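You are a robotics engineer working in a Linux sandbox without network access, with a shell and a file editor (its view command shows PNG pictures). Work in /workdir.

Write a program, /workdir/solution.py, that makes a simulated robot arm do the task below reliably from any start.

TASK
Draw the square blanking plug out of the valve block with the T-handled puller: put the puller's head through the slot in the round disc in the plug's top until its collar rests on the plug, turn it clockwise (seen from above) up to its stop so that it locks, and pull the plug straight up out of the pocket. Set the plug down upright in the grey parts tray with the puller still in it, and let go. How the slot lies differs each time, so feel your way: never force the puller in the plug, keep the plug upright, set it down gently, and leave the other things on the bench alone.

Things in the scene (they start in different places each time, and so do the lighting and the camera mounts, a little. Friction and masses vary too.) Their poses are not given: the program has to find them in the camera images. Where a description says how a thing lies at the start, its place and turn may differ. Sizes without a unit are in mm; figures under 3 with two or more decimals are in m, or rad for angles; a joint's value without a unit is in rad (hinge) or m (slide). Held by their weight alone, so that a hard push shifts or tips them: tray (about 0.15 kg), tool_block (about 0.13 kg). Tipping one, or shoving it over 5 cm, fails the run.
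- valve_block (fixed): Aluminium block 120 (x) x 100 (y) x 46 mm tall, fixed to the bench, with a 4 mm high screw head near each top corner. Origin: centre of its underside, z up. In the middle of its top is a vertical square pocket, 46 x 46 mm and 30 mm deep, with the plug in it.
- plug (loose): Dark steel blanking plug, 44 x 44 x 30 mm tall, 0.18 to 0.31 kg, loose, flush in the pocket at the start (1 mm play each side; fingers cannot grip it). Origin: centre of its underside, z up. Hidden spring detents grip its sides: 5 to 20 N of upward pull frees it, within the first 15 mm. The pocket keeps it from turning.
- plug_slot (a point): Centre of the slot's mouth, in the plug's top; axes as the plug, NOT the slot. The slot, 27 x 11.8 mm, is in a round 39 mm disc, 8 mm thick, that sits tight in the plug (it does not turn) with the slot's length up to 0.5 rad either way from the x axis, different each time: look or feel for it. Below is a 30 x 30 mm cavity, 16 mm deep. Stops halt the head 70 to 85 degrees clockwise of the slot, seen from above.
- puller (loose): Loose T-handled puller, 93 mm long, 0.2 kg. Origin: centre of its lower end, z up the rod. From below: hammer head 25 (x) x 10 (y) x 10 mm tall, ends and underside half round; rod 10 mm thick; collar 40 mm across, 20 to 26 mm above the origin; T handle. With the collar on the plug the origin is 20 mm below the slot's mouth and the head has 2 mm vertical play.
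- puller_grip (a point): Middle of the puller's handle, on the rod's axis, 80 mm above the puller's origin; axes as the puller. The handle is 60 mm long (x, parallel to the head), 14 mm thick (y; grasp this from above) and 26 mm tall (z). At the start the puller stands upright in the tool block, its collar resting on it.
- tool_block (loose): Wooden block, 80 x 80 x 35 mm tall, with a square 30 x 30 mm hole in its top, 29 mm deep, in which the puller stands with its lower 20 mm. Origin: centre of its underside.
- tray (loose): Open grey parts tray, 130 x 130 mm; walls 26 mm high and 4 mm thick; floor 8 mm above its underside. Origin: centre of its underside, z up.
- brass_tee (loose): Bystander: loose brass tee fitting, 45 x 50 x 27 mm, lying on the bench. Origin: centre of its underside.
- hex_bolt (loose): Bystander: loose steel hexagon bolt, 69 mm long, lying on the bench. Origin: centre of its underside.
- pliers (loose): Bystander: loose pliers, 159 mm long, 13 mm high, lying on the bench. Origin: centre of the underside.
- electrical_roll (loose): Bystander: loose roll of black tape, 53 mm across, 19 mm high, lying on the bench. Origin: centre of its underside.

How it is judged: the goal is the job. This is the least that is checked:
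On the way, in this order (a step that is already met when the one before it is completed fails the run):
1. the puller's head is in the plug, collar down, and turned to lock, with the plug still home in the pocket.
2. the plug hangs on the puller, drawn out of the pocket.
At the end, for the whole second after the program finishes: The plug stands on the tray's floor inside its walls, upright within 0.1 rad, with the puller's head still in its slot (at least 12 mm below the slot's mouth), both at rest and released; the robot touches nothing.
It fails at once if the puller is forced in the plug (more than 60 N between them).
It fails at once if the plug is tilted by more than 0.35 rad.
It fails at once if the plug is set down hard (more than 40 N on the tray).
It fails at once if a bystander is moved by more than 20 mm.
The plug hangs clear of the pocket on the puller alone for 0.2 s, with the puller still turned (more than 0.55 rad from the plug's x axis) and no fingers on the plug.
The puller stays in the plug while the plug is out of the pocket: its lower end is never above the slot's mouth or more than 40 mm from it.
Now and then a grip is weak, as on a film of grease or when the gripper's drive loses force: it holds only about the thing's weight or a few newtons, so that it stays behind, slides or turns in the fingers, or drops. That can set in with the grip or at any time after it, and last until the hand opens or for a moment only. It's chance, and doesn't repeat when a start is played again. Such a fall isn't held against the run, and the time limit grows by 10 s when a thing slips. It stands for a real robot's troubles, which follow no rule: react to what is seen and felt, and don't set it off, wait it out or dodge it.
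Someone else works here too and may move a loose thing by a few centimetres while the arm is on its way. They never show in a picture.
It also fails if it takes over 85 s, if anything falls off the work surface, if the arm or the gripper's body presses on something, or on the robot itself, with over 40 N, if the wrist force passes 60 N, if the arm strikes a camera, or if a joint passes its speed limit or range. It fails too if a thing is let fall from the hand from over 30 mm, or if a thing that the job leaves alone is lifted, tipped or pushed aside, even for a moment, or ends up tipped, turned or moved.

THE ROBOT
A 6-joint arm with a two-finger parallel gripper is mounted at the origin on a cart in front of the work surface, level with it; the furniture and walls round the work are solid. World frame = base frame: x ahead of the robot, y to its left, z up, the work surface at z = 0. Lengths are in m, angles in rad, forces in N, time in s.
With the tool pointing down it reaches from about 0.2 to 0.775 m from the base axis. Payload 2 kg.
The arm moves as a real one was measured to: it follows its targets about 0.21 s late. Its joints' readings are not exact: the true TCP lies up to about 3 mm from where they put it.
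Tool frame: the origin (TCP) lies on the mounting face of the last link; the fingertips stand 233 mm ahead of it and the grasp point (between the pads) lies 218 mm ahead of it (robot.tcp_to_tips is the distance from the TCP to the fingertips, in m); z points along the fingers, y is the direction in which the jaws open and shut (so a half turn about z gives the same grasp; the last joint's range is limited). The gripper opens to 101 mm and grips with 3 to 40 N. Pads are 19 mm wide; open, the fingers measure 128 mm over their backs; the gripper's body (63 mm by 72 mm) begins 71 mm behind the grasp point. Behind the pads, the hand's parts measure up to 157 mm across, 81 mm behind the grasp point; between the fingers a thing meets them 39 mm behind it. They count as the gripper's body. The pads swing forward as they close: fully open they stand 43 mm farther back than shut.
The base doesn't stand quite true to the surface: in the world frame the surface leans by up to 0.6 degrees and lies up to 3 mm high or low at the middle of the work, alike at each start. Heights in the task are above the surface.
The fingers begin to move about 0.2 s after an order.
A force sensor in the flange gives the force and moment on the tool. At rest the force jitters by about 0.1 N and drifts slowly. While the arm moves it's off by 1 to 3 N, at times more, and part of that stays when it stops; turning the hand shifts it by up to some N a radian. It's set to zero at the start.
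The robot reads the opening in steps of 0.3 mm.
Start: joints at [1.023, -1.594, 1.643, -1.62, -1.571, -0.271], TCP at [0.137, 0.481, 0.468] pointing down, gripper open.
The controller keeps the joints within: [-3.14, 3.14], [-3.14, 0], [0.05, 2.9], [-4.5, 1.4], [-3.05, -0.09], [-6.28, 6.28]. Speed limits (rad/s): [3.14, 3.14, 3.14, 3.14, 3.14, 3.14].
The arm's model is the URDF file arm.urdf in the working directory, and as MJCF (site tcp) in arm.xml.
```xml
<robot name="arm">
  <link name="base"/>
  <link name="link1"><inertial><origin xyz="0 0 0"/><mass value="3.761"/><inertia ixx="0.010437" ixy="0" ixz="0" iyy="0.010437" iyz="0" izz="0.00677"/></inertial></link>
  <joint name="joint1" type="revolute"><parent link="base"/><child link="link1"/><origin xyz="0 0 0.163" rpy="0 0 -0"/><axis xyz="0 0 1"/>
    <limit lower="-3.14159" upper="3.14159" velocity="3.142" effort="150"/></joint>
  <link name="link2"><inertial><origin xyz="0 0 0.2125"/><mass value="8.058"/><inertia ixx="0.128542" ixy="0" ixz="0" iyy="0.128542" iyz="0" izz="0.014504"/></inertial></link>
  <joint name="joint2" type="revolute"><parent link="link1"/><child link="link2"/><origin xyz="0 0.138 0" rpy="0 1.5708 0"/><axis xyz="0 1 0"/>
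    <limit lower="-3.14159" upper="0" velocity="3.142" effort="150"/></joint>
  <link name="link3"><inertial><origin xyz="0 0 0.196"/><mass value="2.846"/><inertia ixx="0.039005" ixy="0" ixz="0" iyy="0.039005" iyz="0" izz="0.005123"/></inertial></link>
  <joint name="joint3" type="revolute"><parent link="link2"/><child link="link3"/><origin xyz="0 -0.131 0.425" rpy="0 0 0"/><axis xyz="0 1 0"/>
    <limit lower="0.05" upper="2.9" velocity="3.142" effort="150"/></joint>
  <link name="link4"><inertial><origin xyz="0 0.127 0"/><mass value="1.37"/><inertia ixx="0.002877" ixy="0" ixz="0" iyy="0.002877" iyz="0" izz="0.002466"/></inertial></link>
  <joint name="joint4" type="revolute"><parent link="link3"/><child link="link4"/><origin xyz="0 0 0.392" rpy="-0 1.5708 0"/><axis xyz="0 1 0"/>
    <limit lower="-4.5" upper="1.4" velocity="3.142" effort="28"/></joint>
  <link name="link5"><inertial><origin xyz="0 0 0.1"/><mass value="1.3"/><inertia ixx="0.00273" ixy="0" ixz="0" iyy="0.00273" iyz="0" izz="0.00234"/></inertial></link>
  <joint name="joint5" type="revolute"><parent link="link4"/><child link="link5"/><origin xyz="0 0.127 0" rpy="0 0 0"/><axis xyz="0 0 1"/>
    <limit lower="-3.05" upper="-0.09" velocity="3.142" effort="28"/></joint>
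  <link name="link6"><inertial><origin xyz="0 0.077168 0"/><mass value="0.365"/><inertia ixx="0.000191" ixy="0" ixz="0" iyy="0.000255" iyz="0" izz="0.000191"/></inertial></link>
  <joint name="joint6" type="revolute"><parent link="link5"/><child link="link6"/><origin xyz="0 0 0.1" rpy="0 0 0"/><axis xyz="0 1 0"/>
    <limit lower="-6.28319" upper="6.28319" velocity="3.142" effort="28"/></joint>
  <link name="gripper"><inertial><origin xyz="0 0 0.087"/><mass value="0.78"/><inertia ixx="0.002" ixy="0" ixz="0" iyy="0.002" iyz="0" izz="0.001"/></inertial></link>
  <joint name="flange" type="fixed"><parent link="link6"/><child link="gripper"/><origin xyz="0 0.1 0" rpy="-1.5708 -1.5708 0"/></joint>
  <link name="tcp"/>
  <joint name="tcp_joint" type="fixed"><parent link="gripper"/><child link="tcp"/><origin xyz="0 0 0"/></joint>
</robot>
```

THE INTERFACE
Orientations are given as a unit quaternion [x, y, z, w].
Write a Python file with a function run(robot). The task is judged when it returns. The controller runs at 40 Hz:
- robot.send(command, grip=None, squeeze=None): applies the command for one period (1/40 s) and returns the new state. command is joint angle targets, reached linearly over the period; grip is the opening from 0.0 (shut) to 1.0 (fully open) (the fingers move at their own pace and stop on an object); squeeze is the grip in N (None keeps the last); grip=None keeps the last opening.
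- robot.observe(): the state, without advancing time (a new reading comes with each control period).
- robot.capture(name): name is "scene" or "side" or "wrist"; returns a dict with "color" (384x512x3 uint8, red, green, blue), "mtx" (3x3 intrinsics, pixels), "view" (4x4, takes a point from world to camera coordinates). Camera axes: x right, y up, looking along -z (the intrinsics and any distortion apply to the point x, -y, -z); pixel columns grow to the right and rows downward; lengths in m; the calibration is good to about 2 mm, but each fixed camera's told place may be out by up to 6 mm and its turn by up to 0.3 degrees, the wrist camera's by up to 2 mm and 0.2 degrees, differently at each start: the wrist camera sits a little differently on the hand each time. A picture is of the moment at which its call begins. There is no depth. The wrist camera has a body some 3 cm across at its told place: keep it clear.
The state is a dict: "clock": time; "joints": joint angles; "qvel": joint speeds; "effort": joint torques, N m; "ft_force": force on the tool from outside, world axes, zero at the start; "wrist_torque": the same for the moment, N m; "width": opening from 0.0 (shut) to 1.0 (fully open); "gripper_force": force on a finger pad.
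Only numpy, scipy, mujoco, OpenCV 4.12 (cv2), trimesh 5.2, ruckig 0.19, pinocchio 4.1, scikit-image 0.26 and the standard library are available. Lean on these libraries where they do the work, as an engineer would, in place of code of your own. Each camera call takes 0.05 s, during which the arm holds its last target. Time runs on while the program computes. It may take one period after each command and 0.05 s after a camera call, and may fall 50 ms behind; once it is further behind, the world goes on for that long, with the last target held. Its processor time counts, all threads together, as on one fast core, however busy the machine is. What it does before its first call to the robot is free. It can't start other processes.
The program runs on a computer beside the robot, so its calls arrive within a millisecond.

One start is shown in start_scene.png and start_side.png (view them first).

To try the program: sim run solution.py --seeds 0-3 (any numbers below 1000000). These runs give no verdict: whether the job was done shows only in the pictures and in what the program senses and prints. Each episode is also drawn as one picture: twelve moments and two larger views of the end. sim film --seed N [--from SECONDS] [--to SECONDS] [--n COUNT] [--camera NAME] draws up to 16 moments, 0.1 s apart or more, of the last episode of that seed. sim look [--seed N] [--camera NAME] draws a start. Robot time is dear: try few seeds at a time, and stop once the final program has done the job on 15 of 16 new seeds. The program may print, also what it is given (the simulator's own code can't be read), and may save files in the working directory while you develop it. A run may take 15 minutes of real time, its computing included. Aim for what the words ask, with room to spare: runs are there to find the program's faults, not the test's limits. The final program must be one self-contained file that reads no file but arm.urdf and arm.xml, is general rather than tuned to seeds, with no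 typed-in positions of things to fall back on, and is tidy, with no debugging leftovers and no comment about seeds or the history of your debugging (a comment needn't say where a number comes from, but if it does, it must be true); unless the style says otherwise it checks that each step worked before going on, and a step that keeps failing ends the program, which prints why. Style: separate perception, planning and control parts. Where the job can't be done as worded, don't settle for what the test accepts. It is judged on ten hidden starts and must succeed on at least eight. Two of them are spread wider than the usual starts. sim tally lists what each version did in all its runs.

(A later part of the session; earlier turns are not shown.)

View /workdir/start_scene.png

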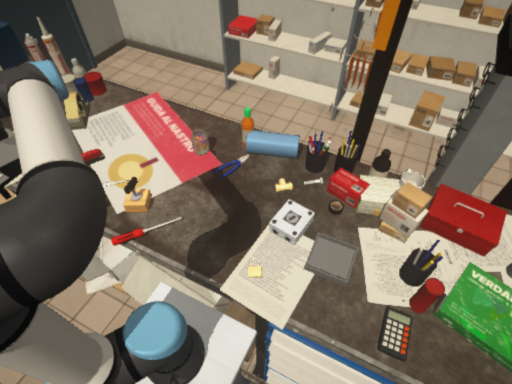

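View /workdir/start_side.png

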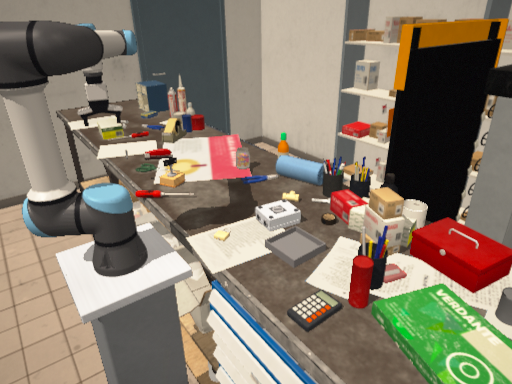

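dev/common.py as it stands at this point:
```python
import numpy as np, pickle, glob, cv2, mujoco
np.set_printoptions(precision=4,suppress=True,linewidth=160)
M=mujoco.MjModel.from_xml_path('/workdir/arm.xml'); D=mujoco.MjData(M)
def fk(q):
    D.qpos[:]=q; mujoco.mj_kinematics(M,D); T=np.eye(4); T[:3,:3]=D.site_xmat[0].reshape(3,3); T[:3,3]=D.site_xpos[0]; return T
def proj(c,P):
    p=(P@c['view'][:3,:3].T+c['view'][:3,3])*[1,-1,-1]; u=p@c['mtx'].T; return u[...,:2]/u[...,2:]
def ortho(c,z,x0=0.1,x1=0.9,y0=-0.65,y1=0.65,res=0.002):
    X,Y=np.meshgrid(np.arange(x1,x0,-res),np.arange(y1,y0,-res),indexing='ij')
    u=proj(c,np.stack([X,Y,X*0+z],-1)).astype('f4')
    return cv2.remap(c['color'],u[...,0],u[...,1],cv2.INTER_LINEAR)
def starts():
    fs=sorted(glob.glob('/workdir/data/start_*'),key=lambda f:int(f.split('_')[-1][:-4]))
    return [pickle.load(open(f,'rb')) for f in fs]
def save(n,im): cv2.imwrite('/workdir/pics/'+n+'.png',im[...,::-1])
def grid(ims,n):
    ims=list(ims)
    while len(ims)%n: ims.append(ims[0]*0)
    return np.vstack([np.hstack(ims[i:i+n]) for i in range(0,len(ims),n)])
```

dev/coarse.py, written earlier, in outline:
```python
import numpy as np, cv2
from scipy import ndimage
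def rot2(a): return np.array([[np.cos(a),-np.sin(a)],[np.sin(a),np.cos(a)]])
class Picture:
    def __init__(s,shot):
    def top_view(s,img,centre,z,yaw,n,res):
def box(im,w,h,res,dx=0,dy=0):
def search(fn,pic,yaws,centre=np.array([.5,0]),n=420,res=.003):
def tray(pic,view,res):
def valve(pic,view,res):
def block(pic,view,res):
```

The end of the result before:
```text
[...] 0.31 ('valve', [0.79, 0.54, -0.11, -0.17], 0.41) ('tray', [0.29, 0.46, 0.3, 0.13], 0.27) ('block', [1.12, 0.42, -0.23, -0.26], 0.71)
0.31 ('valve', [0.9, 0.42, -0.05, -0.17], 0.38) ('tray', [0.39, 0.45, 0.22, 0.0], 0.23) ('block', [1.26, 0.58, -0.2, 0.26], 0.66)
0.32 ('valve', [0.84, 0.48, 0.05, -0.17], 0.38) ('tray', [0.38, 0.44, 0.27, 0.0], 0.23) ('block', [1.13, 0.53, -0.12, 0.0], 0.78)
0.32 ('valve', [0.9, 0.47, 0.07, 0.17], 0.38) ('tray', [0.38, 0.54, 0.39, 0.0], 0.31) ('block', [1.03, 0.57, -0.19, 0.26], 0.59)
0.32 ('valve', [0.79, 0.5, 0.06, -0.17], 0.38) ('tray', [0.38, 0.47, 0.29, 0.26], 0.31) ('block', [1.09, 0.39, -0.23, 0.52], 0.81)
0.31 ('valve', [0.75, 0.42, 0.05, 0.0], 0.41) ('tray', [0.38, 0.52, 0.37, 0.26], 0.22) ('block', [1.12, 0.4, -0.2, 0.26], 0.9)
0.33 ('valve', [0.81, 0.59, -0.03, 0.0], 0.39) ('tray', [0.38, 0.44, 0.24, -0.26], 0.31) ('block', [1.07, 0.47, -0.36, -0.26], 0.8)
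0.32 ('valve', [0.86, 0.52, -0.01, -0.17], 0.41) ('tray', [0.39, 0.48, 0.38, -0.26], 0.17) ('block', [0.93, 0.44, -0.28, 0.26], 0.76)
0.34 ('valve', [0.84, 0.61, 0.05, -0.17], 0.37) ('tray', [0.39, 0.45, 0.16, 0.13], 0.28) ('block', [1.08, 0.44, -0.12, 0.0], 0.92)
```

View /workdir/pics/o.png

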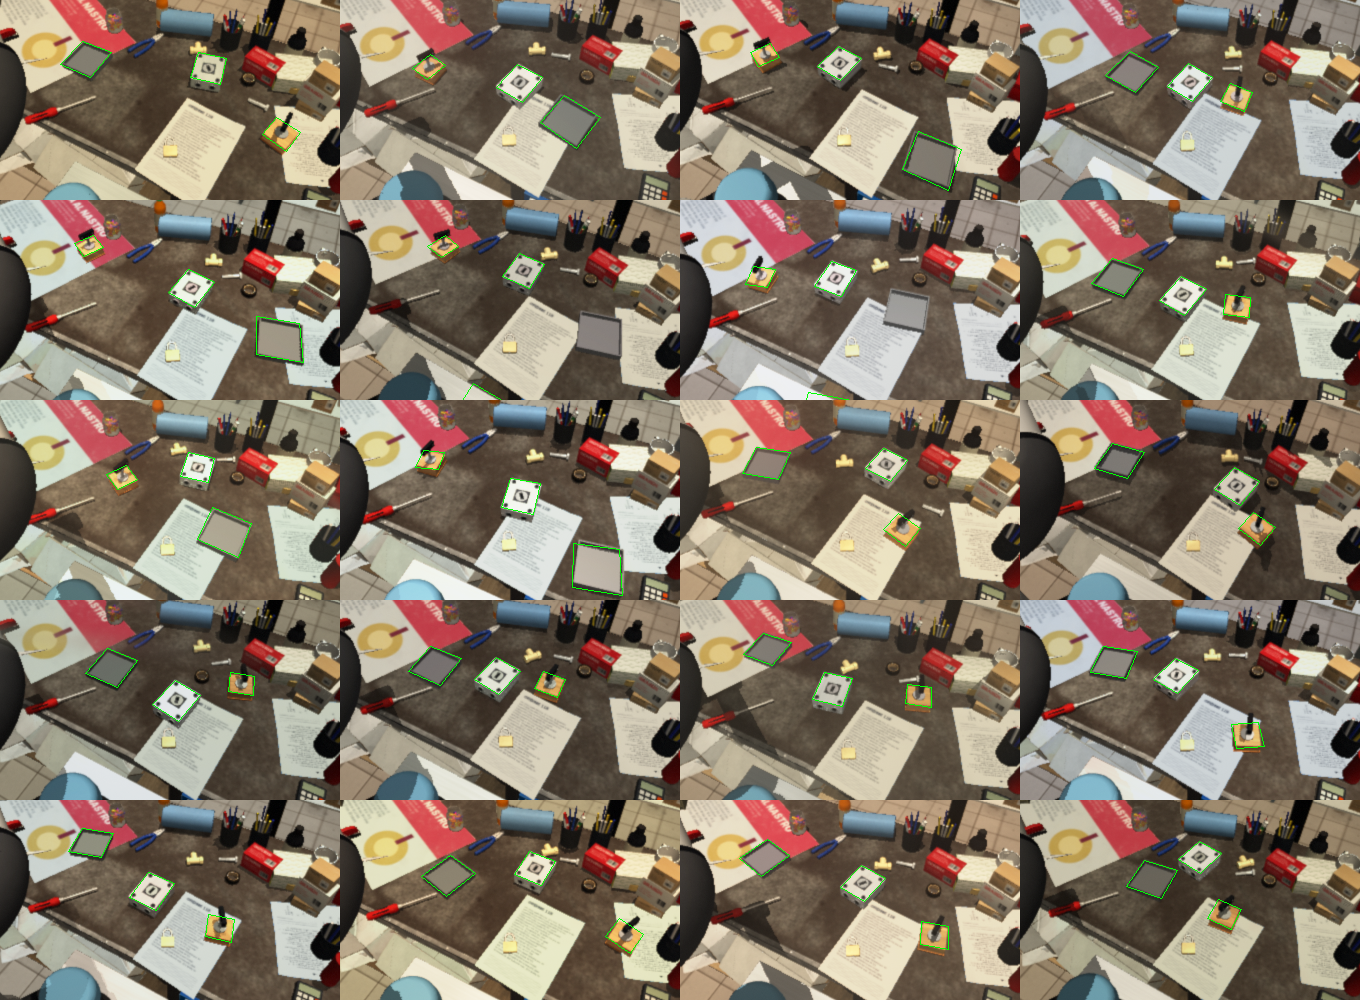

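```bash
cd /workdir/dev; cat > explore.py <<'E'
import sys; sys.path.insert(0,'/workdir/dev')
from common import *
import coarse, os
from scipy.spatial.transform import Rotation as Ro
def Rdown(y): return Ro.from_euler('z',y).as_matrix()@np.diag([1,-1,-1.])
def ik(p,y,q):
    q=q.copy(); R=Rdown(y); J=np.zeros((6,6))
    for _ in range(20):
        T=fk(q); e=np.r_[p+[0,0,.218]-T[:3,3],Ro.from_matrix(R@T[:3,:3].T).as_rotvec()]
        if abs(e).max()<1e-6: break
        mujoco.mj_comPos(M,D); mujoco.mj_jacSite(M,D,J[:3],J[3:],0); q+=np.linalg.solve(J,e)
    return q
class A:
    def __init__(s,r):
        s.r=r; s.s=r.observe(); s.q=s.s['joints'].copy(); T=fk(s.q); s.p=T[:3,3]-[0,0,.218]; s.y=np.arctan2(T[1,0],T[0,0]); s.log=[]; s.shots=[]
    def step(s,p,y,**k):
        s.p=np.array(p,float); s.y=y; s.q=ik(s.p,y,s.q); s.s=s.r.send(s.q,**k); s.log.append((s.p,y,s.q,s.s))
    def move(s,p,y,T):
        p0,y0=s.p,s.y; n=int(T*40)
        for i in range(1,n+1):
            u=i/n; u=u**3*(10-15*u+6*u*u); s.step(p0+(np.array(p)-p0)*u,y0+(y-y0)*u)
    def wait(s,T,**k):
        for _ in range(int(T*40)): s.step(s.p,s.y,**k)
    def shot(s,tag):
        c=s.r.capture('wrist'); c['state']=s.r.observe(); c['tag']=tag; s.shots.append(c)
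def run(r):
    sc=r.capture('scene'); f=coarse.find(sc); a=A(r)
    v,t,b=(f[k][0,1:3] for k in ('valve','tray','block'))
    pi=np.pi
    a.move([*t,.2],pi,2.5); a.wait(.5); a.shot('tray')
    a.move([*v,.2],pi,1.2); a.wait(.5); a.shot('valve')
    a.move([*v,.13],pi,.8); a.wait(.5); a.shot('valve')
    a.move([*v,.13],pi/2,1.2); a.wait(.5); a.shot('valve')
    a.move([*v,.13],pi*1.5,2); a.wait(.5); a.shot('valve')
    a.move([*v,.2],pi,1.2)
    a.move([*b,.2],pi,1.2); a.wait(.5); a.shot('block')
    a.move([*b,.15],pi,.7); a.wait(.5); a.shot('block')
    a.move([*b,.15],pi-.7,.8); a.wait(.5); a.shot('block')
    a.wait(1,grip=.4); a.shot('block')
    pickle.dump(dict(scene=sc,f=f,log=a.log,shots=a.shots),open('/workdir/data/ex_%d.pkl'%os.getpid(),'wb'))
E
cd ..; sim run dev/explore.py --seeds 0-2; cd dev; python3 -c "
from common import *
E=[pickle.load(open(f,'rb')) for f in sorted(glob.glob('../data/ex_*'))]
for i,e in enumerate(E): save('e%d'%i,grid([c['color'] for c in e['shots']],3))
L=E[0]['log']
for p,y,q,s in L[::8]:
    print('%.2f'%s['clock'],(fk(s['joints'])[:3,3]-[0,0,.218]-p)*1e3,s['ft_force'].round(2),s['wrist_torque'].round(3),round(s['width'],3))
"
```

View /workdir/pics/e0.png

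View /workdir/pics/e1.png

```text
seed 0: ran (18.66 s, 0.26 s of it while the program computed)
  peaks (forces smoothed over 0.04 s; joint_speed as a share of its limit): {'wrist_N': 1.26, 'joint_speed': 1.0}
seed 1: ran (18.65 s, 0.25 s of it while the program computed)
  peaks (forces smoothed over 0.04 s; joint_speed as a share of its limit): {'wrist_N': 1.72, 'joint_speed': 0.9}
seed 2: ran (18.66 s, 0.26 s of it while the program computed)
  peaks (forces smoothed over 0.04 s; joint_speed as a share of its limit): {'wrist_N': 1.7, 'joint_speed': 1.0}; upsets: ['tray was moved 19 mm at 2.5 s']
seed 0 drawn, picture: /workdir/pics/film_23_0.png
seed 1 drawn, picture: /workdir/pics/film_23_1.png
seed 2 drawn, picture: /workdir/pics/film_23_2.png
3 run
0.33 [-0.0104  0.0079 -0.0054] [-0.05  0.22 -0.2 ] [0.004 0.004 0.004] 0.999
0.53 [-1.658   4.0654  0.2818] [-0.25  0.48 -0.17] [0.026 0.003 0.008] 0.999
0.73 [-7.8397 19.3044  1.3548] [-0.63  0.93 -0.57] [ 0.09   0.022 -0.001] 0.999
0.93 [-16.8667  42.1737   3.174 ] [-1.35  0.83 -1.19] [ 0.119  0.067 -0.003] 0.999
1.13 [-25.7232  66.3299   5.424 ] [-1.61  1.85 -0.51] [0.131 0.102 0.006] 0.999
1.33 [-32.2054  86.4096   7.4587] [-4.49  1.12 -0.47] [0.096 0.143 0.003] 0.999
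1.53 [-35.4763  99.2124   8.3976] [-5.95  0.72 -0.67] [ 0.029  0.2   -0.007] 0.999
1.73 [-35.7619 103.7353   7.9668] [-5.32 -0.56 -0.42] [-0.041  0.213 -0.009] 0.999
1.93 [-33.1599  98.212    7.2898] [-6.48 -2.75  0.42] [-0.117  0.253 -0.028] 0.999
2.13 [-28.1     81.7889   6.6237] [-8.46 -4.52  0.29] [-0.196  0.255 -0.031] 0.999
2.33 [-20.745   58.0206   5.082 ] [-8.1 -5.1 -0.4] [-0.288  0.265 -0.039] 0.999
2.53 [-12.0562  32.4808   2.8712] [-10.5   -7.65   0.23] [-0.318  0.277 -0.054] 0.999
2.73 [-4.4123 11.6045  0.947 ] [-8.48 -7.72 -1.06] [-0.331  0.277 -0.053] 0.999
2.93 [-0.843   2.1583  0.1754] [-8.27 -7.47 -0.24] [-0.269  0.284 -0.062] 0.999
3.13 [-0.1254  0.3266  0.0109] [-8.53 -7.42 -0.74] [-0.24   0.287 -0.064] 0.999
3.38 [-0.0175  0.0133  0.0096] [-8.57 -7.61 -0.55] [-0.245  0.294 -0.058] 0.999
3.58 [-2.402  -8.5111 -0.0128] [-8.77 -8.2  -0.29] [-0.299  0.308 -0.052] 0.999
3.78 [ -9.136  -32.7753  -0.0424] [-9.05 -9.27  0.12] [-0.375  0.333 -0.062] 0.999
3.98 [-14.3225 -53.052   -0.0302] [-9.55 -8.21  0.47] [-0.333  0.335 -0.063] 0.999
4.18 [-13.9215 -53.4617   0.0271] [-8.72 -8.88 -0.45] [-0.235  0.306 -0.058] 0.999
4.38 [ -8.4462 -33.3207   0.0144] [-9.71 -7.05 -0.5 ] [-0.153  0.294 -0.062] 0.999
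4.58 [-2.3468 -9.4504  0.0467] [-8.48 -7.33 -0.35] [-0.167  0.286 -0.058] 0.999
4.78 [-0.38   -1.5416  0.0048] [-9.06 -7.94 -0.61] [-0.24   0.307 -0.049] 0.999
4.98 [-0.0553 -0.2244  0.001 ] [-8.91 -7.78 -0.7 ] [-0.246  0.311 -0.051] 0.999
5.23 [-0.0029 -0.0204  2.0493] [-9.   -8.15 -0.12] [-0.259  0.315 -0.071] 0.999
5.43 [ 0.0377 -0.0173 18.1774] [-8.85 -8.14  0.2 ] [-0.27   0.295 -0.068] 0.999
5.63 [ 0.245  -0.0808 28.5977] [-9.47 -7.4   0.22] [-0.238  0.302 -0.066] 0.999
5.83 [ 0.2807 -0.098  16.7877] [-8.49 -7.86 -0.81] [-0.24   0.29  -0.062] 0.999
6.03 [ 0.0753 -0.0307  3.3779] [-8.7  -7.39 -0.43] [-0.245  0.307 -0.061] 0.999
6.23 [ 0.0161 -0.0084  0.5175] [-8.78 -7.82 -0.2 ] [-0.259  0.291 -0.056] 0.999
6.48 [-0.0006  0.0022  0.0527] [-8.67 -7.51 -0.24] [-0.246  0.296 -0.057] 0.999
6.68 [-0.0025  0.0028  0.0058] [-8.28 -7.5  -0.19] [-0.236  0.305 -0.055] 0.999
6.88 [ 0.0012 -0.0018  0.0015] [-8.42 -6.72  0.56] [-0.222  0.294 -0.045] 0.999
7.08 [0.0015 0.0002 0.0027] [-8.13 -4.66  0.06] [-0.151  0.288 -0.033] 0.999
7.28 [-0.0032 -0.004   0.0058] [-6.54 -2.19 -0.2 ] [-0.065  0.237 -0.005] 0.999
7.48 [ 0.0004 -0.004   0.0015] [-4.18  0.12 -0.04] [-0.002  0.15  -0.004] 0.999
7.68 [-0.0025  0.0041  0.0026] [-3.27  0.17  0.13] [ 0.013  0.101 -0.001] 0.999
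7.88 [-0.0013  0.0024  0.007 ] [-2.18 -0.07  0.39] [0.018 0.084 0.008] 0.999
8.08 [0.0008 0.0017 0.0015] [-1.72  0.34  0.02] [0.022 0.078 0.005] 0.999
8.33 [0.0026 0.0082 0.0027] [-1.87 -0.1   0.02] [0.018 0.072 0.009] 0.999
8.53 [-0.0023 -0.0031 -0.0041] [-2.09  0.7  -0.08] [ 0.018  0.063 -0.005] 0.999
8.73 [-0.0016  0.0084 -0.0041] [-2.27  0.28  0.23] [0.021 0.094 0.003] 0.999
8.93 [-0.0008 -0.0024 -0.0029] [-6.41 -0.76  0.04] [-0.009  0.175 -0.004] 0.999
9.13 [-0.002   0.0027 -0.0041] [-7.22 -2.72  0.42] [-0.064  0.258 -0.023] 0.999
9.33 [-0.0013  0.0024  0.007 ] [-8.16 -6.24 -0.56] [-0.195  0.296 -0.047] 0.999
9.53 [0.0004 0.0006 0.0015] [ -7.56 -10.42  -0.44] [-0.348  0.272 -0.087] 0.999
9.73 [ 0.0026 -0.0002  0.0039] [ -5.6  -13.02  -0.22] [-0.433  0.183 -0.113] 0.999
9.93 [-0.0029  0.003   0.0026] [ -4.01 -13.94  -0.44] [-0.489  0.123 -0.127] 0.999
10.13 [-0.0001 -0.0026  0.0082] [ -0.67 -14.19  -0.55] [-0.465  0.032 -0.132] 0.999
10.33 [0.0022 0.007  0.0027] [ -0.71 -14.46  -0.08] [-0.481  0.015 -0.14 ] 0.999
10.53 [-0.0037 -0.0039  0.0026] [ -0.78 -14.12  -0.09] [-0.47   0.038 -0.136] 0.999
10.78 [ 0.0036 -0.0052 -0.009 ] [ -0.91 -14.47   0.2 ] [-0.484  0.041 -0.138] 0.999
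10.98 [-0.0119  0.0003 -3.1197] [ -0.47 -14.35  -0.31] [-0.487  0.034 -0.127] 0.999
11.18 [  0.0059  -0.006  -11.9875] [ -1.98 -14.14  -1.39] [-0.477  0.085 -0.129] 0.999
11.38 [  0.0903  -0.0361 -19.3434] [ -4.24 -14.17  -0.61] [-0.461  0.126 -0.119] 0.999
11.58 [  0.1716  -0.065  -19.4032] [ -6.9  -12.15  -0.68] [-0.417  0.225 -0.111] 0.999
11.78 [  0.1419  -0.0427 -12.0066] [ -7.38 -10.64  -0.12] [-0.328  0.268 -0.079] 0.999
11.98 [ 0.06   -0.0406 -3.3663] [-8.53 -8.73 -0.09] [-0.278  0.315 -0.068] 0.999
12.18 [  2.7321 -14.0154  -0.5679] [-8.65 -8.29 -0.55] [-0.34   0.291 -0.068] 0.999
12.38 [ 10.7275 -53.7287  -0.1915] [-9.15 -8.98 -0.58] [-0.463  0.279 -0.056] 0.999
12.58 [ 18.5242 -86.5452   0.0228] [-8.28 -8.28 -0.53] [-0.391  0.264 -0.055] 0.999
12.78 [ 19.9409 -86.9647   0.0791] [-9.64 -7.69  0.24] [-0.244  0.282 -0.05 ] 0.999
12.98 [ 13.0025 -54.2197   0.1885] [-9.09 -7.34  0.08] [-0.089  0.327 -0.056] 0.999
13.18 [  3.8621 -15.3892   0.0784] [-9.08 -6.6   0.11] [-0.111  0.342 -0.048] 0.999
13.38 [ 0.6303 -2.512   0.0054] [-8.92 -7.56 -0.52] [-0.22   0.326 -0.06 ] 0.999
13.58 [ 0.0929 -0.3708 -0.0015] [-9.12 -7.52 -0.06] [-0.258  0.322 -0.059] 0.999
13.83 [ 0.0139 -0.0382  2.102 ] [-9.31 -7.97 -0.22] [-0.268  0.295 -0.06 ] 0.999
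14.03 [ 0.0288  0.0043 16.9062] [-9.13 -7.21  0.6 ] [-0.243  0.301 -0.067] 0.999
14.23 [ 0.1713  0.059  21.5229] [-9.41 -7.77  0.19] [-0.251  0.319 -0.073] 0.999
14.43 [0.1197 0.036  7.5903] [-8.76 -8.19 -1.29] [-0.273  0.308 -0.069] 0.999
14.63 [0.0323 0.0068 1.2522] [-8.93 -8.29 -0.54] [-0.275  0.296 -0.063] 0.999
14.83 [ 0.0135 -0.0011  0.1791] [-9.11 -7.85 -0.37] [-0.255  0.292 -0.054] 0.999
15.08 [ 0.0021 -0.0038  0.0147] [-9.02 -7.43 -0.19] [-0.261  0.306 -0.058] 0.999
15.28 [-0.0014 -0.0001 -0.0001] [-8.52 -7.37 -0.14] [-0.264  0.292 -0.056] 0.999
15.48 [-0.0023 -0.0017 -0.0046] [-9.49 -5.81  0.62] [-0.202  0.309 -0.048] 0.999
15.68 [-0.0004  0.0003 -0.0104] [-7.27 -3.78 -0.11] [-0.119  0.287 -0.04 ] 0.999
15.88 [0.0057 0.0024 0.0021] [-7.61 -2.88 -0.12] [-0.09   0.265 -0.024] 0.999
16.08 [0.0005 0.0019 0.0023] [-7.5  -2.91 -0.14] [-0.083  0.252 -0.023] 0.999
16.33 [0.0022 0.0012 0.0068] [-7.85 -2.71  0.17] [-0.089  0.274 -0.02 ] 0.999
16.53 [-0.0108  0.0091  0.0025] [-8.09 -2.78  0.24] [-0.089  0.282 -0.014] 0.987
16.73 [-0.0035  0.0017 -0.0046] [-7.73 -2.51  0.23] [-0.083  0.274 -0.021] 0.812
16.93 [-0.0002  0.0003  0.0011] [-7.6  -2.67  0.17] [-0.089  0.268 -0.009] 0.512
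17.13 [ 0.0032 -0.0047  0.0011] [-7.71 -2.68  0.08] [-0.091  0.259 -0.02 ] 0.399
```

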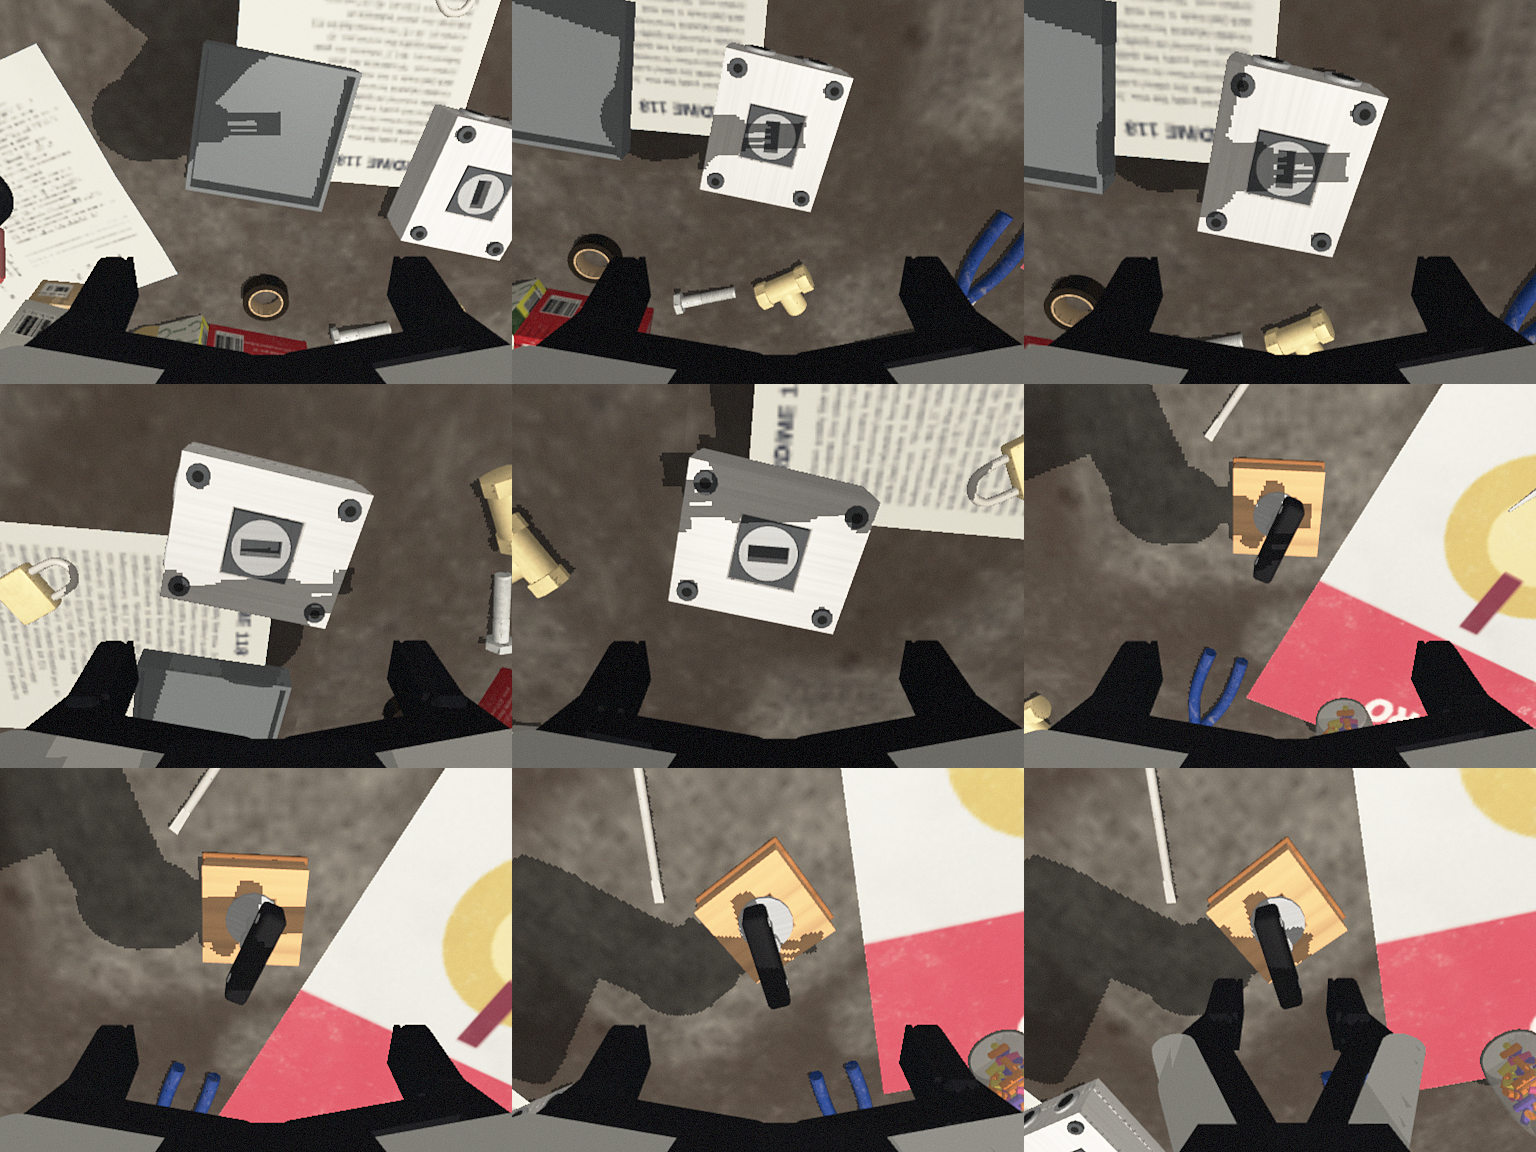

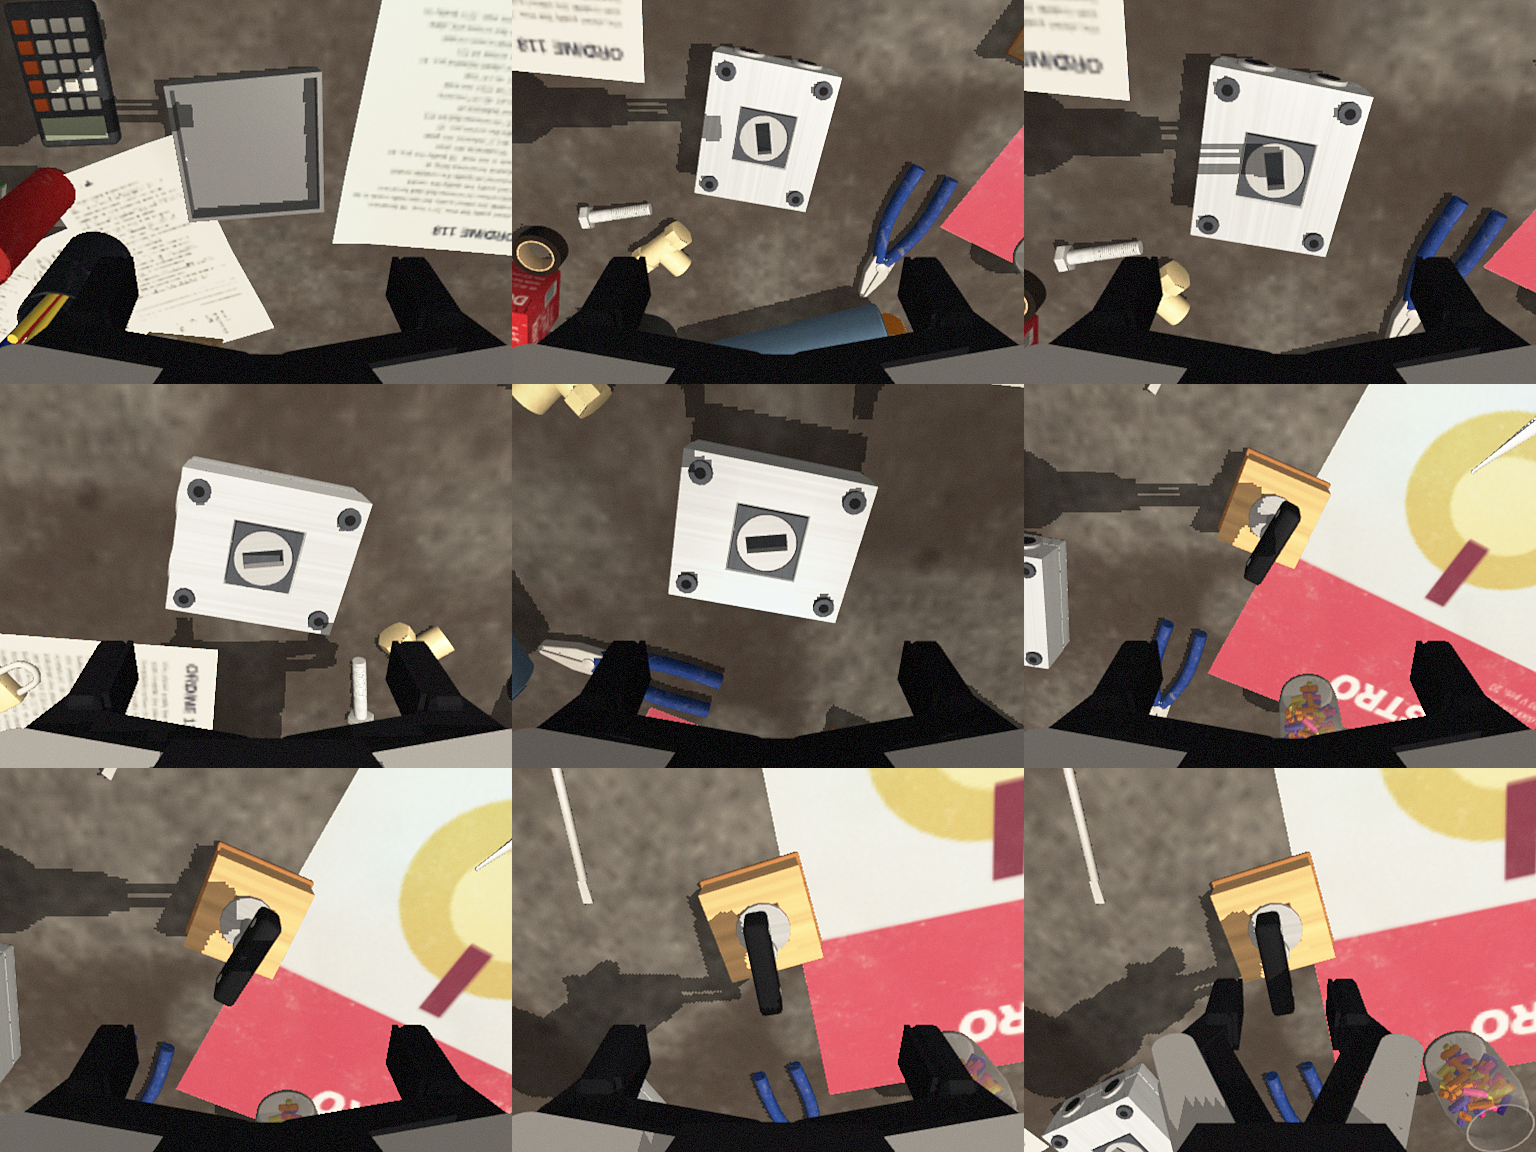

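```bash
cd /workdir/dev; python3 -c "
from common import *
import coarse
E=[pickle.load(open(f,'rb')) for f in sorted(glob.glob('../data/ex_*'))]
z=lambda c,x,y,h:cv2.resize(c['color'][y-h:y+h,x-h:x+h],(480,480),interpolation=cv2.INTER_CUBIC)
ims=[]
for e in E:
    s=e['shots']; ims+=[z(s[2],262,165,60),z(s[3],262,165,60)]+[(255*(z(s[k],250,175,80)/255.)**.55).astype('u1') for k in (6,7)]
save('o',grid(ims,4))
ims=[]
for e in E:
  for k in (1,2,3,4):
    p=coarse.Picture(e['shots'][k]); v=e['f']['valve'][0]
    ims.append(p.top_view(p.rgb,v[1:3],.046,0,480,.000333)[0].astype('u1'))
save('o1',grid(ims,4))
"
```

View /workdir/pics/o.png

View /workdir/pics/o1.png

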